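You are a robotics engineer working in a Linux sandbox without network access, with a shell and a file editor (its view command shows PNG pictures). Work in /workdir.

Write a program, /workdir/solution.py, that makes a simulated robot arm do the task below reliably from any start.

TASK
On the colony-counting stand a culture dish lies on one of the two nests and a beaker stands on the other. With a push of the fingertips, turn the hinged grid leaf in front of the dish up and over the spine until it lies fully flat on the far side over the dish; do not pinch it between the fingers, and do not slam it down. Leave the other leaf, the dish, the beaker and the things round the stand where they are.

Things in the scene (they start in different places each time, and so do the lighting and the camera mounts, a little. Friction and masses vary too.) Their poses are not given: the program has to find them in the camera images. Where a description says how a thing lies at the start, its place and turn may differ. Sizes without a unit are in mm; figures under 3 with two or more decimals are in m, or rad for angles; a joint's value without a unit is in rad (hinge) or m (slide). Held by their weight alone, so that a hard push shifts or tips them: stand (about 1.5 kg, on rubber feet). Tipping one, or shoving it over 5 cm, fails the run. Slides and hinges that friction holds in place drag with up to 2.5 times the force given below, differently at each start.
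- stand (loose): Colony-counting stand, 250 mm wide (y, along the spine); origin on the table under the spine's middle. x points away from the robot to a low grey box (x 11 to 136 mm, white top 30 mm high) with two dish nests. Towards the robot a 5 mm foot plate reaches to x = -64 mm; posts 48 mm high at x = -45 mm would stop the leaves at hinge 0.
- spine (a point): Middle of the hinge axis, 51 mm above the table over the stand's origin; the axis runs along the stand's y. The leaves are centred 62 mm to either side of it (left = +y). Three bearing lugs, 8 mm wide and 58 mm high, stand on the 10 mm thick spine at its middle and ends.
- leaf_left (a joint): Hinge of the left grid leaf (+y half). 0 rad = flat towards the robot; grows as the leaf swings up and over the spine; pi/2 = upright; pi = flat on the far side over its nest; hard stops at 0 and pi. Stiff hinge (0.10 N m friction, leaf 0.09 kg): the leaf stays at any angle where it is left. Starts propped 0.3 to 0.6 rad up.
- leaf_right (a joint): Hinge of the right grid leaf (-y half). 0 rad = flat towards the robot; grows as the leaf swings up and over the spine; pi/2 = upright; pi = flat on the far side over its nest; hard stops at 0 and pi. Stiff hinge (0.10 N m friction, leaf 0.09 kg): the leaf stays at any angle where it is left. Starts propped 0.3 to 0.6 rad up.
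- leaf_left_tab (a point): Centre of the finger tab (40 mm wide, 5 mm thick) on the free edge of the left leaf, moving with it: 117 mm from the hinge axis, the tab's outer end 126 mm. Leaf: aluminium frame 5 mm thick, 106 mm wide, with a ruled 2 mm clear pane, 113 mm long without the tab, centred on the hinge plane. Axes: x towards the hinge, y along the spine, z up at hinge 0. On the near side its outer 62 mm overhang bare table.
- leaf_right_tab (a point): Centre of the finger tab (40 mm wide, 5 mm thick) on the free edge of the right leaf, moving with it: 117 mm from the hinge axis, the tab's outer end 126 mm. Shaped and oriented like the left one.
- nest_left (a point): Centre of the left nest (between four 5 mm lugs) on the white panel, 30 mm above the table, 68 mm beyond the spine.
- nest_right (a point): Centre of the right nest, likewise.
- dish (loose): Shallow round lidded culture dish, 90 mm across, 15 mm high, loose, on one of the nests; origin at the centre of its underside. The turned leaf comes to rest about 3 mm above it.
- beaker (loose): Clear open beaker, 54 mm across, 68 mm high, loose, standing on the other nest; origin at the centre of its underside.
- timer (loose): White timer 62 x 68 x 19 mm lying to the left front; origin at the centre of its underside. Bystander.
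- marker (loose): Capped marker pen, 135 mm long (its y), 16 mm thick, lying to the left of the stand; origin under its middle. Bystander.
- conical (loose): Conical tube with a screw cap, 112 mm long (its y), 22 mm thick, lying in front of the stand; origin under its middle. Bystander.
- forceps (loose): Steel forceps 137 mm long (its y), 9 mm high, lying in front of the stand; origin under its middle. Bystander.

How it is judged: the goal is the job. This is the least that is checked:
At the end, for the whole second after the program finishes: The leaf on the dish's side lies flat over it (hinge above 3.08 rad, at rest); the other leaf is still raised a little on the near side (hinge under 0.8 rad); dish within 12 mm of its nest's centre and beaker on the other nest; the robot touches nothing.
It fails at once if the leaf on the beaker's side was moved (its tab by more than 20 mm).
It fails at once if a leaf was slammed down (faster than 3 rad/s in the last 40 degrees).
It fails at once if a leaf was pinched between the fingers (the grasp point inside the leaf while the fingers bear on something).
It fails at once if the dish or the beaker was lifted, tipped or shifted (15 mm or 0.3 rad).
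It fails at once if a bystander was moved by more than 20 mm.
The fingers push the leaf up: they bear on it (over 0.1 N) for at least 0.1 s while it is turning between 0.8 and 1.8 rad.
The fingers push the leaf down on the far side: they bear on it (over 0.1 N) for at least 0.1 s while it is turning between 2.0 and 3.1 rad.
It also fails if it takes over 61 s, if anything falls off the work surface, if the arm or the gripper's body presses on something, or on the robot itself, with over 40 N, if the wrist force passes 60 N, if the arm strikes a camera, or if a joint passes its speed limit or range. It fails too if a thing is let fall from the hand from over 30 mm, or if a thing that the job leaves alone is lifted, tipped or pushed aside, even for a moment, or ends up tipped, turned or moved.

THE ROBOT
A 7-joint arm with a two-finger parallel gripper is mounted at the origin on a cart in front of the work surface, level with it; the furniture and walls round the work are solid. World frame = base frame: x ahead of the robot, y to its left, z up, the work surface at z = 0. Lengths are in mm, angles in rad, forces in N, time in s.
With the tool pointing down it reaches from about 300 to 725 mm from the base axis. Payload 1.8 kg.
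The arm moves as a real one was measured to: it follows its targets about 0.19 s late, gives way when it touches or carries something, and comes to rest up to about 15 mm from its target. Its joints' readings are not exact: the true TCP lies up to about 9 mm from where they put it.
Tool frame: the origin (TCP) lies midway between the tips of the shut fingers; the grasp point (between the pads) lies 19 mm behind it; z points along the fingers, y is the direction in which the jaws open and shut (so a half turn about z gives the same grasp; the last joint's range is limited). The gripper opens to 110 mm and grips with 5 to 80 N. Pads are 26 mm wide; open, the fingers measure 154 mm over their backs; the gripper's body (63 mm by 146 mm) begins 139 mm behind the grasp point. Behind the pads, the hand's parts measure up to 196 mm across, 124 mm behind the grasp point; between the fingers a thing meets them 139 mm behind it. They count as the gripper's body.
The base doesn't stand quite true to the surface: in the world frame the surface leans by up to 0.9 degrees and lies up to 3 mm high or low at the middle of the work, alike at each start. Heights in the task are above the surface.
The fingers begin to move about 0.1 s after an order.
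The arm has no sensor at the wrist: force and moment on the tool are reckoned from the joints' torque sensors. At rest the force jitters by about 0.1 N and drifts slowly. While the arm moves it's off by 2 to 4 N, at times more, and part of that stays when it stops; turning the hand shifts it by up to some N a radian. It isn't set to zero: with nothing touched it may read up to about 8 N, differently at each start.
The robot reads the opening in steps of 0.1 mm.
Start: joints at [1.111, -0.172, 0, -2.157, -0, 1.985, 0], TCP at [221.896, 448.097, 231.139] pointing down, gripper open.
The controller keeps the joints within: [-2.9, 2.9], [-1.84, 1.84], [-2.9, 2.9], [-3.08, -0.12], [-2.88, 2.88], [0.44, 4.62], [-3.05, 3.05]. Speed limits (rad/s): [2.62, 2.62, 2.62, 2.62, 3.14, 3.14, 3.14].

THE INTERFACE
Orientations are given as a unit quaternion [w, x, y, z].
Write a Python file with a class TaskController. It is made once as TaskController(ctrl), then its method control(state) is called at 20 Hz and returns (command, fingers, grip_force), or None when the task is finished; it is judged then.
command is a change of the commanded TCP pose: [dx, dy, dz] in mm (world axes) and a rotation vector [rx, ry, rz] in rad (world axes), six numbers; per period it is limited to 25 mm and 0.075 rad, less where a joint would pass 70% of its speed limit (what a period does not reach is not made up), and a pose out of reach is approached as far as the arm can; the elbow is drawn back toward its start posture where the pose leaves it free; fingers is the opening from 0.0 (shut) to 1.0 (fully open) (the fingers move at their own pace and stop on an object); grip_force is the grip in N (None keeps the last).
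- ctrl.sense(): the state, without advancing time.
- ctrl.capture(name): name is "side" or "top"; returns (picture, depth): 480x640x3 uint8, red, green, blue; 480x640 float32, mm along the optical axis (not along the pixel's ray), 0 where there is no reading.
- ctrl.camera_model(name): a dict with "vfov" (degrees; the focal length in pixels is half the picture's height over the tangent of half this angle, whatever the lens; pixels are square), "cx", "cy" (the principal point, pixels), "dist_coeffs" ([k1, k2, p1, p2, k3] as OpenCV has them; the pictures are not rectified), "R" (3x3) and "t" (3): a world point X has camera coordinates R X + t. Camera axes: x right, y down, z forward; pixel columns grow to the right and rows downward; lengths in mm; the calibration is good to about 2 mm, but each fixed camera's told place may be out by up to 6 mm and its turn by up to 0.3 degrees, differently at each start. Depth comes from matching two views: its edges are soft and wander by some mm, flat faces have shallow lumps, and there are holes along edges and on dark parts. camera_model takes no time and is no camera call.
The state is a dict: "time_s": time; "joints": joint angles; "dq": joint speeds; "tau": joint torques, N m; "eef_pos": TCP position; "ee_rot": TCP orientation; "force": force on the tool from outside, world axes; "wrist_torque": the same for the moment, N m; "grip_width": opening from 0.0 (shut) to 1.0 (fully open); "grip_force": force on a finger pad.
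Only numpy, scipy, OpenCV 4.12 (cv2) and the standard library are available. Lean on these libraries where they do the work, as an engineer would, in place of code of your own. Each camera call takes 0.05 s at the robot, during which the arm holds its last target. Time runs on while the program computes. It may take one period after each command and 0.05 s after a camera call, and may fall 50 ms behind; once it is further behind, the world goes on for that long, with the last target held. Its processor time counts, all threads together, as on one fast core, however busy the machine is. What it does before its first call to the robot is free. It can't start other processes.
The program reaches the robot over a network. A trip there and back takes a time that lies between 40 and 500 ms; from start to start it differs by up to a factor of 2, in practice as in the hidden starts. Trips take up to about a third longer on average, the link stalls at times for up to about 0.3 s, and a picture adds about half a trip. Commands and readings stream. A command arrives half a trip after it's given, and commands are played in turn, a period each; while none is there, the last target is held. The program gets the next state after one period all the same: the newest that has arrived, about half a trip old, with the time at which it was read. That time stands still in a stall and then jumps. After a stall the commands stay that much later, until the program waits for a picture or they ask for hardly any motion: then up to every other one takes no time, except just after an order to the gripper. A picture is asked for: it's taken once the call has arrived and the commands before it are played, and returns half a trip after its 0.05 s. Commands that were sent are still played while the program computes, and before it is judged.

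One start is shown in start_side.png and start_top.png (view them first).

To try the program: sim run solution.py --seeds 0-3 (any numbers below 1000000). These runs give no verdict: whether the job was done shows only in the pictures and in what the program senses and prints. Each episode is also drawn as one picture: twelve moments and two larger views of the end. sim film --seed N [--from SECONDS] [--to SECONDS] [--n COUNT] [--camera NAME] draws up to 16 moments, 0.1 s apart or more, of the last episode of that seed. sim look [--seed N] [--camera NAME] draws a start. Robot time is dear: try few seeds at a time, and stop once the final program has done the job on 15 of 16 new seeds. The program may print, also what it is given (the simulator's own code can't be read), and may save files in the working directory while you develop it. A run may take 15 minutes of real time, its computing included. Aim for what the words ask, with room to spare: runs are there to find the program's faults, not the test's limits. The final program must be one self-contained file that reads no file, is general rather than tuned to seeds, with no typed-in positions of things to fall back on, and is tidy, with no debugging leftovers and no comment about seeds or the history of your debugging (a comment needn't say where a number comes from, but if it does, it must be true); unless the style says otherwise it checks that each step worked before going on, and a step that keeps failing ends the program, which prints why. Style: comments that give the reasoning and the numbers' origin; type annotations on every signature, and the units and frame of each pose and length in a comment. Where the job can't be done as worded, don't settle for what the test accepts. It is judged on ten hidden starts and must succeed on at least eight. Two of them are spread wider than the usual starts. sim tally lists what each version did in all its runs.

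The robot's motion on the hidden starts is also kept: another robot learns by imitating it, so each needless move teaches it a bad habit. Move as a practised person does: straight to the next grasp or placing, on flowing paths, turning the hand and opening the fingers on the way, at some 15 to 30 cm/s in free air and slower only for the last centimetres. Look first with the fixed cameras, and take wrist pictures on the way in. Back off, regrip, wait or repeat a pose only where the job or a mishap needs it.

View /workdir/start_side.png

View /workdir/start_top.png

```bash
cd /workdir; ls -la; sim --help; sim run --help; sim look --help; sim film --help; python3 -c "import scipy,cv2,numpy;print(scipy.__version__,numpy.__version__)"; python3 -c "import matplotlib"; nproc
```

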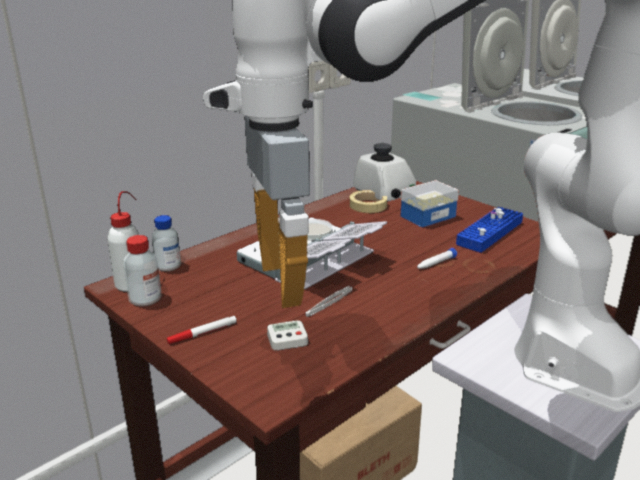

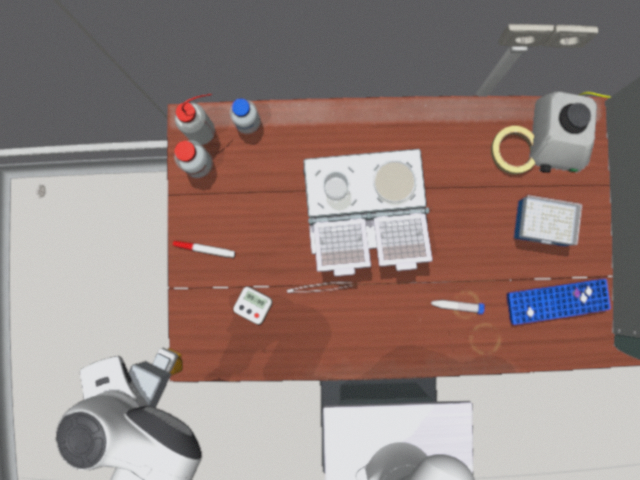

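```text
total 888
drwxr-xr-x  3 agent agent   4096 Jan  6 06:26 .
drwxr-xr-x 23 root  root    4096 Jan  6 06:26 ..
drwxr-xr-x  2 agent agent   4096 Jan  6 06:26 pics
-rw-r--r--  1 agent agent 471127 Jan  1  1970 start_side.png
-rw-r--r--  1 agent agent 420580 Jan  1  1970 start_top.png
usage: sim [-h] {run,look,film,tally} ...

positional arguments:
  {run,look,film,tally}

options:
  -h, --help            show this help message and exit
usage: sim run [-h] [--seeds SEEDS] [--film] program

positional arguments:
  program

options:
  -h, --help     show this help message and exit
  --seeds SEEDS
  --film
usage: sim look [-h] [--seed SEED] [--camera CAMERA]

options:
  -h, --help       show this help message and exit
  --seed SEED
  --camera CAMERA
usage: sim film [-h] [--seed SEED] [--from START] [--to STOP] [--n N]
                [--camera CAMERA]

options:
  -h, --help       show this help message and exit
  --seed SEED
  --from START
  --to STOP
  --n N
  --camera CAMERA
1.16.1 2.3.5
4
Traceback (most recent call last):
  File "<string>", line 1, in <module>
    import matplotlib
ModuleNotFoundError: No module named 'matplotlib'
```

```bash
cd /workdir; mkdir -p data; cat > grab.py <<'E'
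import numpy as np, pickle, os, time
class TaskController:
    def __init__(s, ctrl):
        s.c=ctrl
        st=ctrl.sense(); print(st)
        d={'state':st}
        for n in ('top','side'):
            d[n+'_m']=ctrl.camera_model(n)
            d[n]=[ctrl.capture(n) for _ in range(3 if n=='top' else 1)]
            print(n,d[n+'_m'],ctrl.sense()['time_s'])
        k=len(os.listdir('/workdir/data'))
        pickle.dump(d,open(f'/workdir/data/d{k}_{os.getpid()}.pkl','wb'))
    def control(s,state): return None
E
sim run grab.py --seeds 0-5; ls data pics
```

```text
seed 0: ran (2.83 s)
  peaks (forces smoothed over 0.04 s; joint_speed as a share of its limit): {'wrist_N': 0.03, 'joint_speed': 0.0}
  printed:
    {'time_s': 0.0, 'joints': array([ 1.11098967e+00, -1.72404745e-01, -4.56165035e-04, -2.15573781e+00,
           -4.78308382e-08,  1.98526527e+00,  1.92845449e-05]), 'dq': array([-2.68607889e-03, -7.83750768e-04, -1.58191292e-03, -4.46728118e-05,
            1.33975141e-03,  3.84962007e-03,  4.16504631e-04]), 'tau': array([  0.34642285, -28.76074247,   0.13787527,  25.70533891,
             1.03864242,   2.09789663,  -0.16840455]), 'eef_pos': array([222.348837  , 448.51174442, 231.95897646]), 'ee_rot': array([-5.42538071e-04,  8.49762765e-01,  5.27164403e-01,  8.00327054e-04]), 'force': array([ 2.10255577,  2.43826406, -3.98184525]), 'wrist_torque': array([ 0.28219225, -0.51660288, -0.16856726]), 'grip_force': 0.0, 'grip_width': 0.9995294117647058}
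    top {'vfov': 39.726722954338086, 'cx': 324.9282469014596, 'cy': 240.8233853478834, 'dist_coeffs': array([-0.20685655,  0.        ,  0.        ,  0.        ,  0.        ]), 'R': array([[ 0.00268157, -0.99998969, -0.00366409],
           [-0.99912143, -0.00252596, -0.04183295],
           [ 0.04182327,  0.00377305, -0.9991179 ]]), 't': array([ 150.83091128,  503.72127637, 1386.39280624])} 1.0083
    side {'vfov': 40.937736079351524, 'cx': 315.4777088586167, 'cy': 233.6932384440596, 'dist_coeffs': array([0.00606533, 0.        , 0.        , 0.        , 0.        ]), 'R': array([[-0.68351401, -0.72981776, -0.01321491],
           [-0.31899953,  0.31494628, -0.89389493],
           [ 0.65654238, -0.60677416, -0.44808172]]), 't': array([ 418.63278972,  195.17534394, 1132.47154488])} 1.3917
seed 1: ran (2.82 s)
  peaks (forces smoothed over 0.04 s; joint_speed as a share of its limit): {'wrist_N': 0.03, 'joint_speed': 0.0}
  printed:
    {'time_s': 0.0, 'joints': array([ 1.11100207e+00, -1.72393378e-01, -4.73462170e-04, -2.15575015e+00,
            3.45587419e-06,  1.98529808e+00, -5.23096008e-06]), 'dq': array([-0.00231443,  0.00016011,  0.003267  ,  0.002154  ,  0.00165878,
            0.00192046,  0.00114464]), 'tau': array([  0.70624736, -27.06570233,   0.56562635,  26.14201683,
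             0.78296313,   3.16383565,  -0.19396479]), 'eef_pos': array([222.35198301, 448.51577285, 231.95034853]), 'ee_rot': array([-5.47544772e-04,  8.49757894e-01,  5.27172247e-01,  8.02571817e-04]), 'force': array([-0.07972894, -3.46727708, -1.05760677]), 'wrist_torque': array([-0.15480346,  0.05439823, -0.18800627]), 'grip_force': 0.0, 'grip_width': 0.9995294117647058}
    top {'vfov': 39.726722954338086, 'cx': 324.9282469014596, 'cy': 240.8233853478834, 'dist_coeffs': array([-0.20685655,  0.        ,  0.        ,  0.        ,  0.        ]), 'R': array([[-0.01928459, -0.99981342,  0.00111139],
           [-0.99966532,  0.01926254, -0.01726857],
           [ 0.01724394, -0.00144403, -0.99985027]]), 't': array([ 143.19372469,  466.07068338, 1394.57837488])} 0.9417
    side {'vfov': 40.937736079351524, 'cx': 315.4777088586167, 'cy': 233.6932384440596, 'dist_coeffs': array([0.00606533, 0.        , 0.        , 0.        , 0.        ]), 'R': array([[-0.69523607, -0.71876712, -0.00454225],
           [-0.33408964,  0.32873457, -0.88335593],
           [ 0.63642039, -0.61262338, -0.46868078]]), 't': array([ 413.71963716,  193.85031159, 1146.61260688])} 1.4167
seed 2: ran (2.6 s)
  peaks (forces smoothed over 0.04 s; joint_speed as a share of its limit): {'wrist_N': 0.03, 'joint_speed': 0.0}
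  printed:
    {'time_s': 0.0, 'joints': array([ 1.11101877e+00, -1.72392953e-01, -4.65485040e-04, -2.15573896e+00,
           -1.00383305e-05,  1.98530803e+00,  3.03492068e-06]), 'dq': array([ 0.00143976,  0.00117415,  0.00204602, -0.00189752,  0.00134504,
            0.00062366,  0.00035901]), 'tau': array([ -0.17946958, -28.57424844,  -0.29905369,  26.67768356,
             0.47434742,   2.89385209,  -0.04374923]), 'eef_pos': array([222.34815989, 448.52681326, 231.95631699]), 'ee_rot': array([-5.47186963e-04,  8.49752163e-01,  5.27181466e-01,  8.14982498e-04]), 'force': array([-0.1715327 , -0.38165638, -3.72124404]), 'wrist_torque': array([ 0.1669354 ,  0.24260254, -0.03437634]), 'grip_force': 0.0, 'grip_width': 0.9995294117647058}
    top {'vfov': 39.726722954338086, 'cx': 324.9282469014596, 'cy': 240.8233853478834, 'dist_coeffs': array([-0.20685655,  0.        ,  0.        ,  0.        ,  0.        ]), 'R': array([[-0.02949478, -0.99952305, -0.00915071],
           [-0.99878046,  0.02983302, -0.03933935],
           [ 0.03959358,  0.00797924, -0.99918401]]), 't': array([ 154.28366086,  483.09181809, 1411.94233495])} 0.875
    side {'vfov': 40.937736079351524, 'cx': 315.4777088586167, 'cy': 233.6932384440596, 'dist_coeffs': array([0.00606533, 0.        , 0.        , 0.        , 0.        ]), 'R': array([[-0.67355316, -0.73880968, -0.02205452],
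           [-0.32394943,  0.32189281, -0.88963014],
           [ 0.66436655, -0.59206864, -0.45614889]]), 't': array([ 452.67352245,  207.35650446, 1120.4172666 ])} 1.2167
seed 3: ran (3.0 s)
  peaks (forces smoothed over 0.04 s; joint_speed as a share of its limit): {'wrist_N': 0.03, 'joint_speed': 0.0}
  printed:
    {'time_s': 0.0, 'joints': array([ 1.11100674e+00, -1.72395185e-01, -4.77873117e-04, -2.15574037e+00,
            2.01490437e-05,  1.98529154e+00,  6.94595058e-06]), 'dq': array([ 1.13119655e-04,  1.67574886e-03,  2.13802604e-05, -1.30577743e-03,
            1.13717749e-04, -1.55510349e-03,  2.75776255e-05]), 'tau': array([  0.32192236, -26.03820347,   0.15283932,  23.71074198,
             0.87059747,   2.13093658,  -0.03254017]), 'eef_pos': array([222.34845674, 448.5198412 , 231.95530502]), 'ee_rot': array([-5.55697759e-04,  8.49762785e-01,  5.27164357e-01,  8.00485550e-04]), 'force': array([1.49832145, 0.75231998, 1.62113933]), 'wrist_torque': array([ 0.09885426, -0.13872571, -0.03476213]), 'grip_force': 0.0, 'grip_width': 0.9995294117647058}
    top {'vfov': 39.726722954338086, 'cx': 324.9282469014596, 'cy': 240.8233853478834, 'dist_coeffs': array([-0.20685655,  0.        ,  0.        ,  0.        ,  0.        ]), 'R': array([[-0.01257004, -0.99988984, -0.00789287],
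           [-0.99960431,  0.01276432, -0.02506574],
           [ 0.02516372,  0.00757467, -0.99965465]]), 't': array([ 144.98352712,  480.28663011, 1413.29498975])} 1.1667
    side {'vfov': 40.937736079351524, 'cx': 315.4777088586167, 'cy': 233.6932384440596, 'dist_coeffs': array([0.00606533, 0.        , 0.        , 0.        , 0.        ]), 'R': array([[-0.64992767, -0.7594207 ,  0.0295672 ],
           [-0.3672573 ,  0.27977011, -0.88704609],
           [ 0.66536914, -0.58737457, -0.46073313]]), 't': array([ 427.48019157,  218.07203576, 1132.1382954 ])} 1.5833
seed 4: ran (2.68 s)
  peaks (forces smoothed over 0.04 s; joint_speed as a share of its limit): {'wrist_N': 0.03, 'joint_speed': 0.0}
  printed:
    {'time_s': 0.0, 'joints': array([ 1.11100499e+00, -1.72392856e-01, -4.68987445e-04, -2.15573043e+00,
            6.04314188e-06,  1.98529070e+00, -1.99693373e-05]), 'dq': array([-8.79379408e-04, -8.59792544e-04, -6.43855808e-04,  5.54728099e-04,
            1.08847009e-03, -5.17812364e-04,  2.09879962e-05]), 'tau': array([ -1.76734581, -27.30436767,  -1.90181913,  26.31786723,
            -0.12300421,   3.38977574,  -0.28138582]), 'eef_pos': array([222.35068018, 448.52288205, 231.95877338]), 'ee_rot': array([-5.51338350e-04,  8.49752346e-01,  5.27181179e-01,  8.07174827e-04]), 'force': array([-4.58900509, -1.07366876, -0.99157233]), 'wrist_torque': array([-0.09877721,  0.6987686 , -0.25856858]), 'grip_force': 0.0, 'grip_width': 0.9995294117647058}
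    top {'vfov': 39.726722954338086, 'cx': 324.9282469014596, 'cy': 240.8233853478834, 'dist_coeffs': array([-0.20685655,  0.        ,  0.        ,  0.        ,  0.        ]), 'R': array([[-0.03291133, -0.99945638,  0.00194414],
           [-0.99849074,  0.03279383, -0.04405457],
           [ 0.04396687, -0.0033911 , -0.99902723]]), 't': array([ 146.33900229,  503.33081329, 1378.27993038])} 0.9417
    side {'vfov': 40.937736079351524, 'cx': 315.4777088586167, 'cy': 233.6932384440596, 'dist_coeffs': array([0.00606533, 0.        , 0.        , 0.        , 0.        ]), 'R': array([[-0.66835858, -0.74344439,  0.02423318],
           [-0.34987986,  0.28545959, -0.89224263],
           [ 0.65641518, -0.60481672, -0.45090558]]), 't': array([ 420.10515865,  231.10449847, 1142.49144897])} 1.275
seed 5: ran (3.22 s)
  peaks (forces smoothed over 0.04 s; joint_speed as a share of its limit): {'wrist_N': 0.03, 'joint_speed': 0.0}
  printed:
    {'time_s': 0.0, 'joints': array([ 1.11100767e+00, -1.72406007e-01, -4.72212502e-04, -2.15575929e+00,
            8.39929583e-06,  1.98527511e+00, -2.37259401e-05]), 'dq': array([-1.39113552e-03, -1.98406043e-03,  1.29579116e-03, -8.42921747e-05,
            1.23398981e-03, -3.21415610e-03, -1.45255485e-03]), 'tau': array([ -0.22332731, -27.49746167,  -0.44200991,  26.30964285,
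             1.4450931 ,   3.51991837,   0.54341482]), 'eef_pos': array([222.34296791, 448.50839446, 231.95030896]), 'ee_rot': array([-5.44242711e-04,  8.49751750e-01,  5.27182169e-01,  7.93164016e-04]), 'force': array([-0.10881475, -2.62528224, -0.75441404]), 'wrist_torque': array([-0.77073952, -0.12240237,  0.54656879]), 'grip_force': 0.0, 'grip_width': 0.9995294117647058}
    top {'vfov': 39.726722954338086, 'cx': 324.9282469014596, 'cy': 240.8233853478834, 'dist_coeffs': array([-0.20685655,  0.        ,  0.        ,  0.        ,  0.        ]), 'R': array([[-0.01988216, -0.99979978, -0.00225601],
           [-0.99854515,  0.01997024, -0.05008763],
           [ 0.05012265,  0.00125688, -0.99874228]]), 't': array([ 146.03551647,  489.74736111, 1405.96555755])} 1.3333
    side {'vfov': 40.937736079351524, 'cx': 315.4777088586167, 'cy': 233.6932384440596, 'dist_coeffs': array([0.00606533, 0.        , 0.        , 0.        , 0.        ]), 'R': array([[-0.6806392 , -0.73237747, -0.01880236],
           [-0.33093383,  0.33024967, -0.88397848],
           [ 0.6536154 , -0.59544807, -0.46714935]]), 't': array([ 441.7922756 ,  188.38283372, 1116.16316995])} 1.775
6 run
data:
d0_872.pkl
d1_868.pkl
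d2_873.pkl
d3_869.pkl
d4_904.pkl
d5_907.pkl

pics:
```

```bash
cd /workdir; cat > view.py <<'E'
import numpy as np, pickle, glob, cv2
def cloud(m,depth):
    f=240/np.tan(np.radians(m['vfov'])/2)
    K=np.array([[f,0,m['cx']],[0,f,m['cy']],[0,0,1]])
    v,u=np.mgrid[:480,:640]
    p=cv2.undistortPointsIter(np.stack([u,v],-1).reshape(-1,1,2).astype(np.float64),K,m['dist_coeffs'],None,None,(3,30,1e-6)).reshape(480,640,2)
    c=np.dstack([p*depth[...,None],depth])
    return (c-m['t'])@m['R']
if __name__=='__main__':
  rows=[];rs=[]
  for f in sorted(glob.glob('data/*.pkl')):
    d=pickle.load(open(f,'rb'))
    im,dp=d['top'][0]
    P=cloud(d['top_m'],dp)
    z=np.clip((P[...,2]+10)/130,0,1)
    zc=cv2.applyColorMap((z*255).astype(np.uint8),cv2.COLORMAP_TURBO); zc[dp==0]=0
    s=np.s_[110:310,260:480]
    a=cv2.resize(np.hstack([im[s][...,::-1],zc[s]]),None,fx=2.5,fy=2.5,interpolation=cv2.INTER_NEAREST)
    im,dp=d['side'][0]
    P=cloud(d['side_m'],dp)
    z=np.clip((P[...,2]+10)/130,0,1)
    zc=cv2.applyColorMap((z*255).astype(np.uint8),cv2.COLORMAP_TURBO); zc[dp==0]=0
    s=np.s_[150:350,210:430]
    b=cv2.resize(np.hstack([im[s][...,::-1],zc[s]]),None,fx=2.5,fy=2.5,interpolation=cv2.INTER_NEAREST)
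    rows.append(a);rs.append(b)
  cv2.imwrite('a.png',np.vstack(rows[:3]));cv2.imwrite('b.png',np.vstack(rows[3:6]));cv2.imwrite('c.png',np.vstack(rs[:3]))
E
python3 view.py
```

View /workdir/a.png

View /workdir/b.png

View /workdir/c.png

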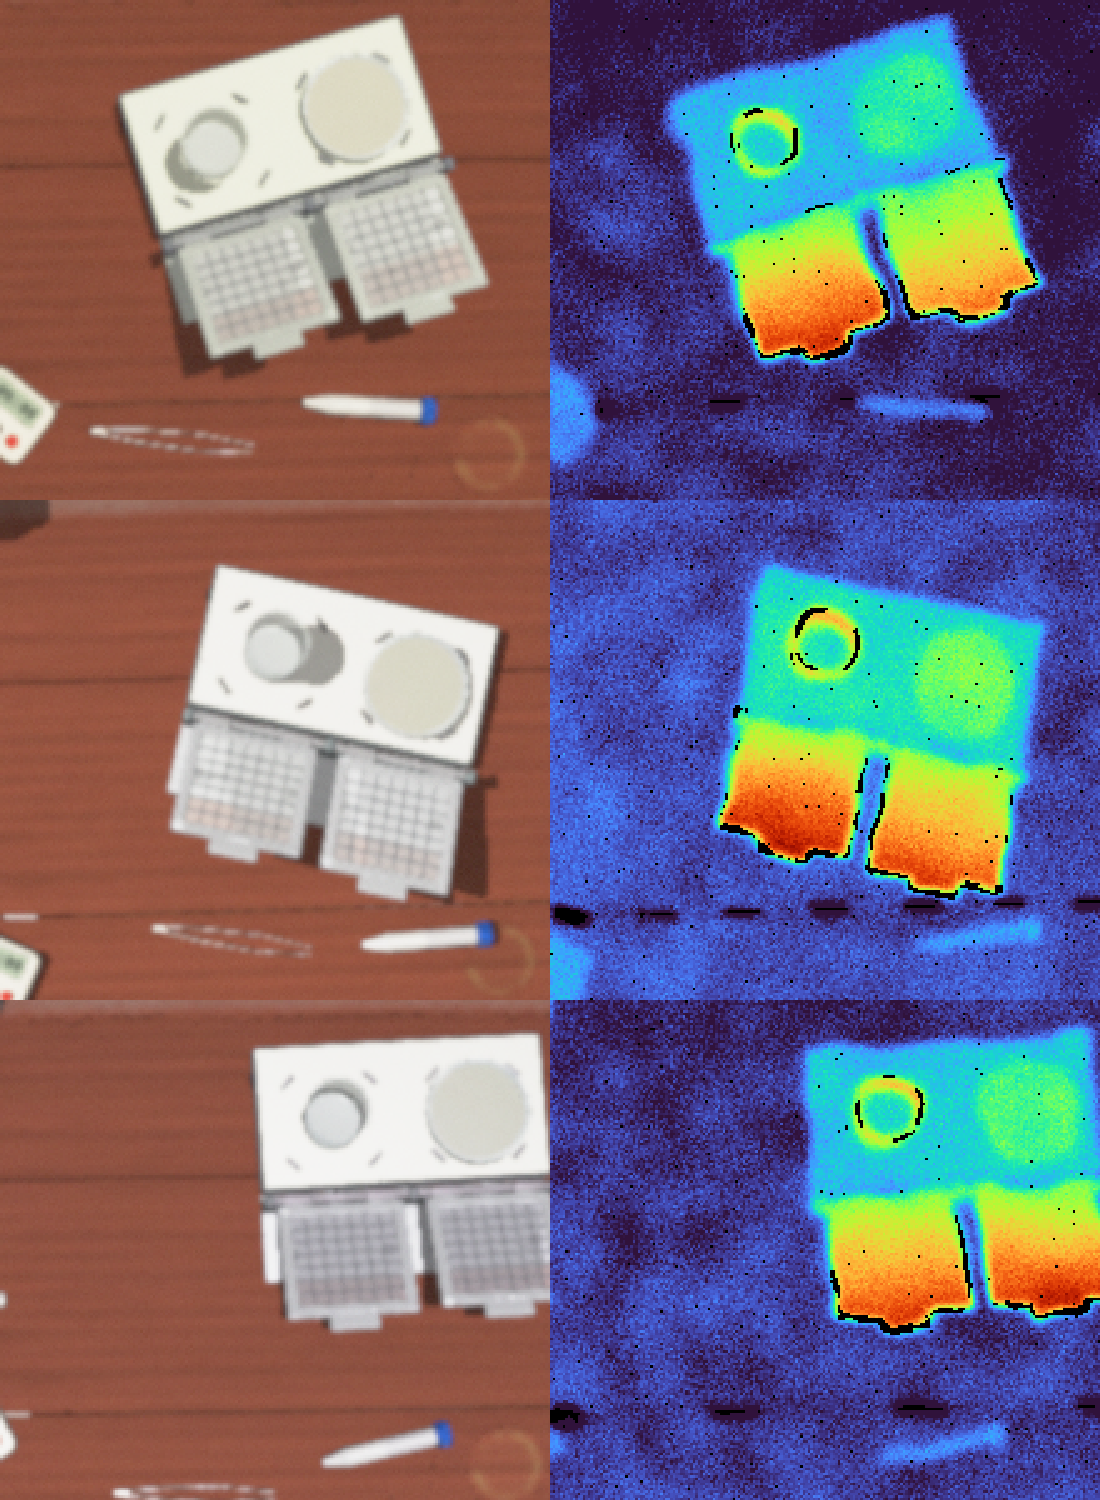

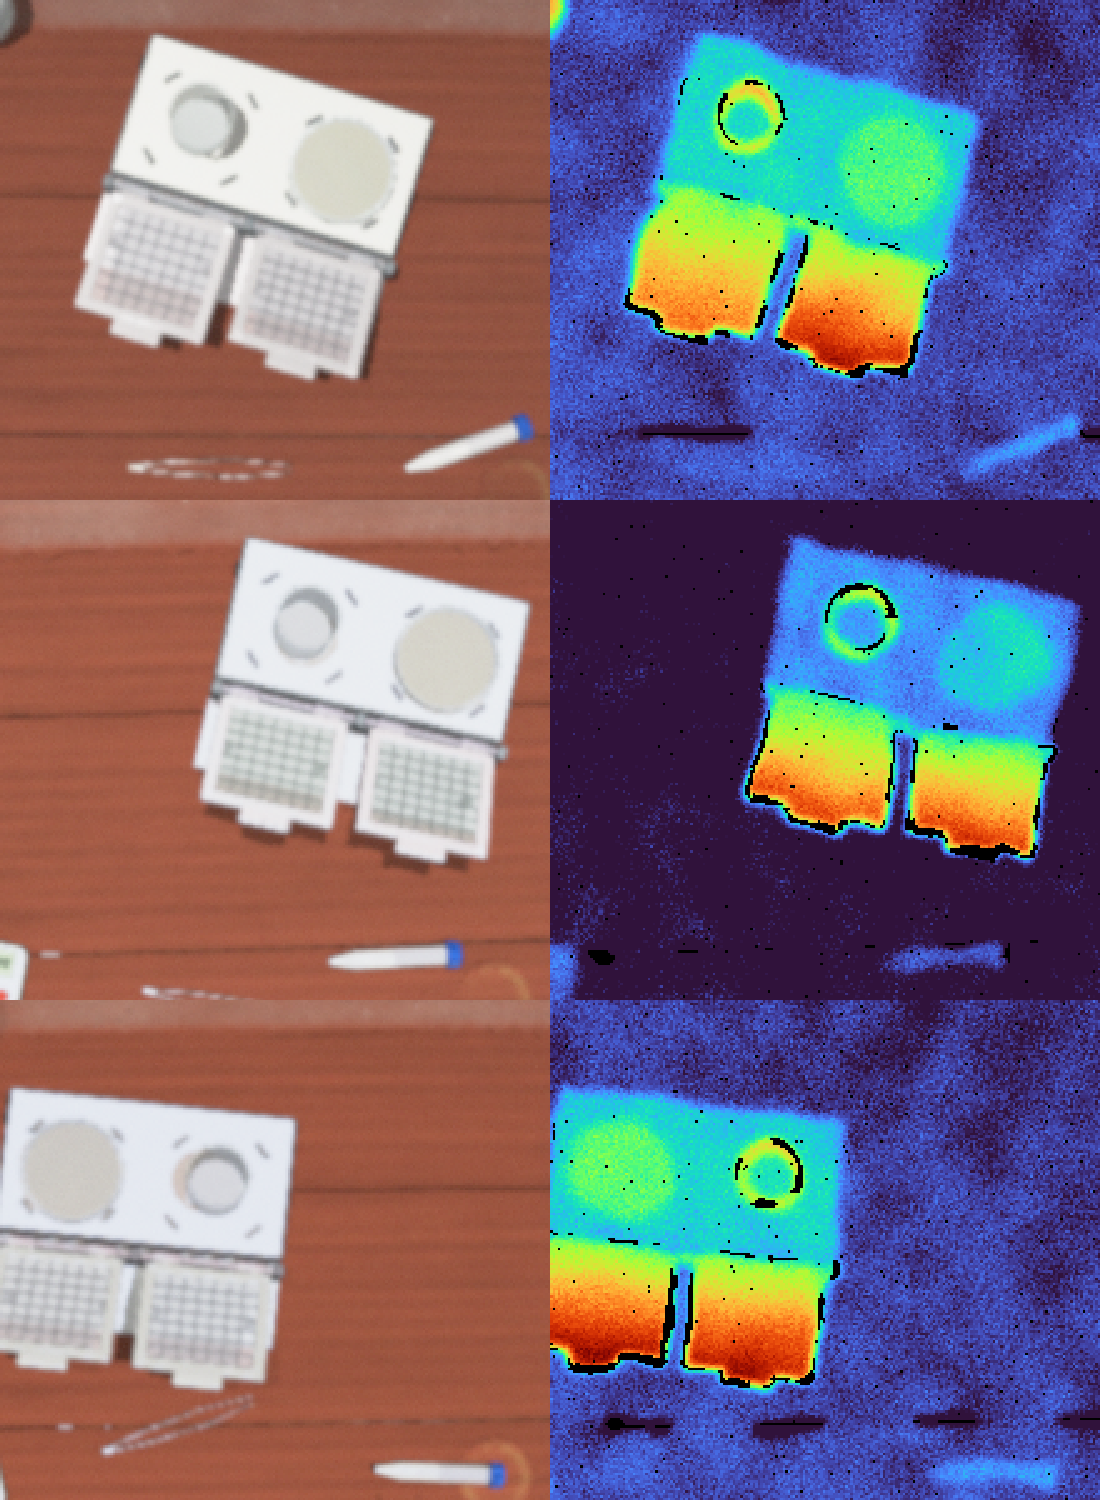

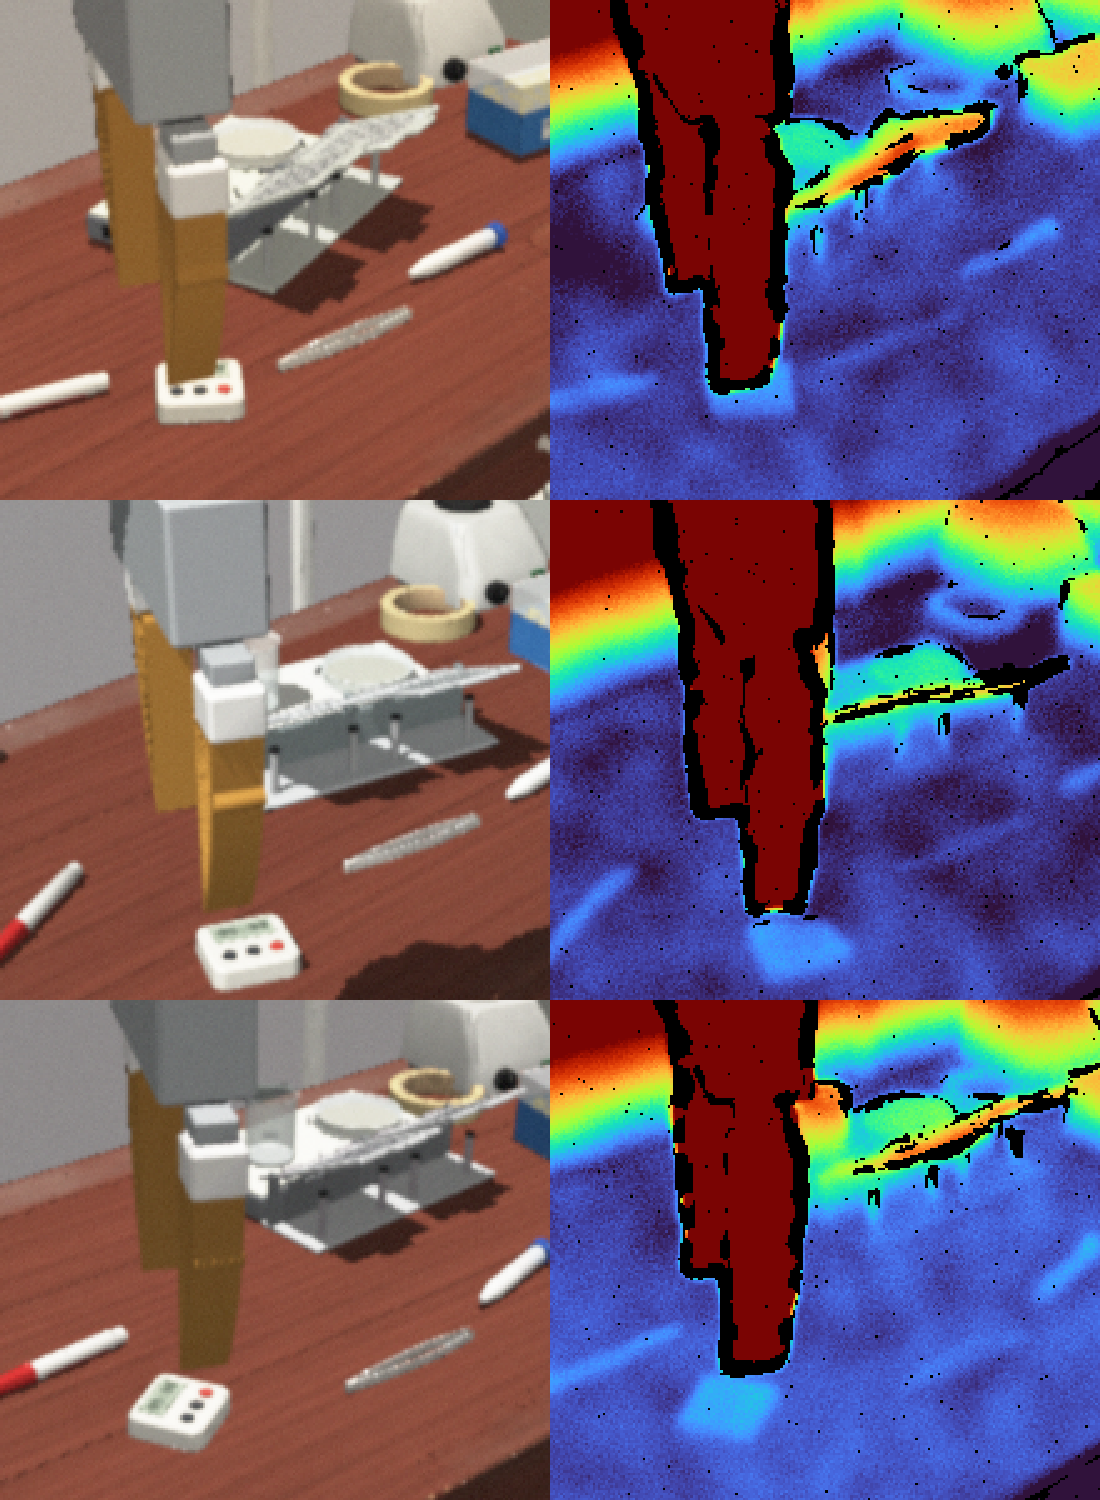

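```bash
cd /workdir; cat > kin.py <<'E'
import numpy as np
from scipy.spatial.transform import Rotation as Ro
DH=[(0,333,0),(0,0,-np.pi/2),(0,316,np.pi/2),(82.5,0,np.pi/2),(-82.5,384,-np.pi/2),(0,0,np.pi/2),(88,0,np.pi/2)]
L=[107.]
def frames(q):
    T=np.eye(4);out=[]
    for (a,d,al),t in zip(DH,q):
        c,s,ca,sa=np.cos(t),np.sin(t),np.cos(al),np.sin(al)
        T=T@np.array([[c,-s,0,a],[s*ca,c*ca,-sa,-d*sa],[s*sa,c*sa,ca,d*ca],[0,0,0,1]]);out.append(T)
    E=np.eye(4);E[2,3]=L[0];out.append(T@E);return out
q0=np.array([1.111,-0.172,0,-2.157,0,1.985,0])
L[0]+=frames(q0)[-1][2,3]-231.139
def step(q,p,R):
    for _ in range(8):
        F=frames(q);T=F[-1]
        e=np.r_[(p-T[:3,3])/1000,Ro.from_matrix(R@T[:3,:3].T).as_rotvec()]
        J=np.array([np.r_[np.cross(f[:3,2],T[:3,3]-f[:3,3])/1000,f[:3,2]] for f in F[:7]]).T
        Ji=np.linalg.pinv(J)
        q=q+Ji@e+0.02*(np.eye(7)-Ji@J)@(q0-q)
    return q
def rot(yaw,tilt): return Ro.from_euler('ZYX',[yaw,-tilt,np.pi]).as_matrix()
if __name__=='__main__':
    print(L,frames(q0)[-1].round(3))
    for x in (360,400,440,480):
      for y,yaw in((0,0),(-120,.3),(120,-.3)):
       for tilt in (30,40,50,60):
        q=q0.copy();p0=frames(q0)[-1][:3,3]
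        for s in np.linspace(0,1,40):
            q=step(q,p0+s*(np.array([x,y,60])-p0),rot(1.111+s*(yaw-1.111),s*np.radians(tilt)))
        print(x,y,yaw,tilt,q.round(2),'wrist',frames(q)[5][:3,3].round())
E
python3 kin.py; python3 - <<'E'
import sys; sys.path.insert(0,'/workdir')
from view import *
for f in sorted(glob.glob('/workdir/data/*.pkl')):
    d=pickle.load(open(f,'rb'))
    P=cloud(d['top_m'],d['top'][0][1])
    m=(P[...,2]>60)&(P[...,2]<140)&(abs(P[...,1])<220)&(P[...,0]>300)&(P[...,0]<650)&(d['top'][0][1]>0)
    a=d['top'][0][1];b=d['top'][1][1];k=(a>0)&(b>0)
    print(P[m].mean(0), np.percentile(P[m][:,0],[1,99]), np.median(abs(a-b)[k]))
E
```

```text
[np.float64(348.29688713968767)] [[ 4.44000e-01  8.96000e-01  0.00000e+00  2.21851e+02]
 [ 8.96000e-01 -4.44000e-01  0.00000e+00  4.48008e+02]
 [ 0.00000e+00  0.00000e+00 -1.00000e+00  2.31139e+02]
 [ 0.00000e+00  0.00000e+00  0.00000e+00  1.00000e+00]]
360 0 0 30 [-0.01 -0.63 -0.01 -3.36 -0.03  3.26  0.02] wrist [110.  -2. 318.]
360 0 0 40 [ 0.24 -0.22 -0.21 -3.42  0.08  3.92 -0.06] wrist [ 69.   5. 270.]
360 0 0 50 [ -46.82   76.44  -11.42 -116.39  -46.95   78.1    38.86] wrist [ 70. -81. 257.]
360 0 0 60 [ -8.67 -48.9   -8.39 128.03  -0.69  78.56 -16.85] wrist [ 77. -80. 266.]
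360 -120 0.3 30 [ 0.09 -0.64 -0.97 -3.15 -0.29  2.99 -0.85] wrist [ 126. -123.  333.]
360 -120 0.3 40 [ 0.15 -0.73 -1.26 -3.22 -0.17  3.12 -1.2 ] wrist [  98. -115.  306.]
360 -120 0.3 50 [ 0.19 -0.87 -1.57 -3.24 -0.04  3.16 -1.6 ] wrist [  81. -114.  286.]
360 -120 0.3 60 [  6.54   4.18 -45.77 -90.87  14.1   -2.1  -60.01] wrist [ 120. -223.  307.]
360 120 -0.3 30 [-0.04 -0.61  0.77 -3.15 -0.14  2.99  1.12] wrist [139. 105. 343.]
360 120 -0.3 40 [-0.15 -0.73  1.22 -3.22  0.08  3.12  1.26] wrist [101. 112. 309.]
360 120 -0.3 50 [-0.2  -0.86  1.62 -3.24  0.18  3.16  1.51] wrist [ 76. 116. 280.]
360 120 -0.3 60 [-0.17 -1.01  1.95 -3.2   0.22  3.08  1.79] wrist [ 56. 124. 251.]
400 0 0 30 [-0.01 -0.41  0.   -3.23 -0.03  3.34  0.02] wrist [150.  -2. 318.]
400 0 0 40 [ 0.29 -0.14 -0.27 -3.31  0.06  3.88 -0.05] wrist [109.   5. 270.]
400 0 0 50 [ 0.37  0.45 -0.36 -3.26 -0.06  4.56  0.16] wrist [ 77. -14. 217.]
400 0 0 60 [ 0.36  0.93 -0.27 -3.13  0.07  5.06  0.31] wrist [ 56. -27. 161.]
400 -120 0.3 30 [ 0.34 -0.53 -1.07 -3.05 -0.24  3.06 -0.79] wrist [ 164. -127.  331.]
400 -120 0.3 40 [ 0.45 -0.66 -1.39 -3.13 -0.22  3.23 -1.05] wrist [ 132. -123.  299.]
400 -120 0.3 50 [ 0.51 -0.85 -1.72 -3.16 -0.22  3.31 -1.36] wrist [ 108. -120.  270.]
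400 -120 0.3 60 [ 0.45 -1.07 -1.98 -3.14 -0.22  3.27 -1.69] wrist [  91. -124.  243.]
400 120 -0.3 30 [-0.29 -0.5   0.86 -3.05 -0.28  3.06  1.14] wrist [180. 104. 343.]
400 120 -0.3 40 [-0.45 -0.66  1.35 -3.13  0.11  3.23  1.13] wrist [135. 119. 303.]
400 120 -0.3 50 [-0.51 -0.84  1.73 -3.15  0.26  3.31  1.34] wrist [107. 121. 268.]
400 120 -0.3 60 [-0.46 -1.06  2.02 -3.14  0.34  3.27  1.6 ] wrist [ 87. 125. 237.]
440 0 0 30 [-0.01 -0.27  0.01 -3.11 -0.02  3.36  0.02] wrist [190.  -1. 318.]
440 0 0 40 [ 0.33 -0.07 -0.32 -3.19  0.04  3.83 -0.03] wrist [149.   3. 270.]
440 0 0 50 [ 0.4   0.37 -0.4  -3.18 -0.07  4.4   0.15] wrist [117. -13. 217.]
440 0 0 60 [ 0.38  0.8  -0.31 -3.08  0.02  4.88  0.27] wrist [ 96. -24. 161.]
440 -120 0.3 30 [ 0.59 -0.46 -1.2  -2.95 -0.17  3.1  -0.77] wrist [ 203. -129.  330.]
440 -120 0.3 40 [ 0.71 -0.6  -1.51 -3.03 -0.22  3.3  -0.95] wrist [ 168. -129.  294.]
440 -120 0.3 50 [ 0.77 -0.82 -1.8  -3.06 -0.29  3.42 -1.19] wrist [ 141. -127.  259.]
440 -120 0.3 60 [ 0.71 -1.07 -2.05 -3.06 -0.39  3.42 -1.45] wrist [ 121. -127.  225.]
440 120 -0.3 30 [-0.5  -0.37  0.89 -2.91 -0.68  3.06  1.38] wrist [235.  93. 353.]
440 120 -0.3 40 [-0.71 -0.61  1.47 -3.03  0.11  3.3   1.04] wrist [171. 124. 298.]
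440 120 -0.3 50 [-0.77 -0.82  1.8  -3.06  0.28  3.42  1.2 ] wrist [141. 126. 260.]
440 120 -0.3 60 [-0.71 -1.07  2.05 -3.06  0.39  3.42  1.45] wrist [121. 127. 225.]
480 0 0 30 [-0.02 -0.15  0.01 -2.98 -0.03  3.35  0.02] wrist [230.  -2. 318.]
480 0 0 40 [ 0.37  0.   -0.37 -3.08 -0.    3.78  0.  ] wrist [189.  -0. 270.]
480 0 0 50 [ 0.42  0.34 -0.42 -3.09 -0.08  4.28  0.15] wrist [157. -13. 217.]
480 0 0 60 [ 0.39  0.71 -0.34 -3.01 -0.    4.73  0.25] wrist [136. -22. 160.]
480 -120 0.3 30 [ 0.86 -0.4  -1.36 -2.84 -0.08  3.12 -0.78] wrist [ 244. -128.  330.]
480 -120 0.3 40 [ 0.95 -0.57 -1.62 -2.93 -0.2   3.33 -0.89] wrist [ 205. -133.  291.]
480 -120 0.3 50 [ 0.98 -0.79 -1.86 -2.97 -0.3   3.48 -1.08] wrist [ 177. -133.  252.]
480 -120 0.3 60 [ 0.93 -1.06 -2.07 -2.96 -0.45  3.52 -1.29] wrist [ 155. -132.  213.]
480 120 -0.3 30 [ 0.16 -0.12  0.11 -2.72 -1.25  2.86  1.75] wrist [301.  85. 370.]
480 120 -0.3 40 [-0.94 -0.58  1.58 -2.93  0.06  3.33  1.  ] wrist [209. 126. 296.]
480 120 -0.3 50 [-0.98 -0.8   1.85 -2.97  0.26  3.48  1.12] wrist [178. 131. 254.]
480 120 -0.3 60 [-0.92 -1.08  2.05 -2.97  0.38  3.51  1.35] wrist [157. 130. 218.]
[502.30636521   4.40366212  78.08644424] [449.53098834 635.10010027] 3.9951172
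[495.80960121  13.08243224  81.886293  ] [432.41175013 635.01542964] 4.1518555
[531.83769085 -69.4000826   80.77567485] [485.55963412 578.81673854] 4.1779785
[526.16880607  98.58782873  79.57601831] [471.70047079 584.32084906] 4.032776
[529.65983901 -17.1164753   79.30685956] [483.9502141  575.98626627] 3.9764404
[497.55298161 129.83588184  86.10059258] [447.11719673 637.19478222] 4.062256
```

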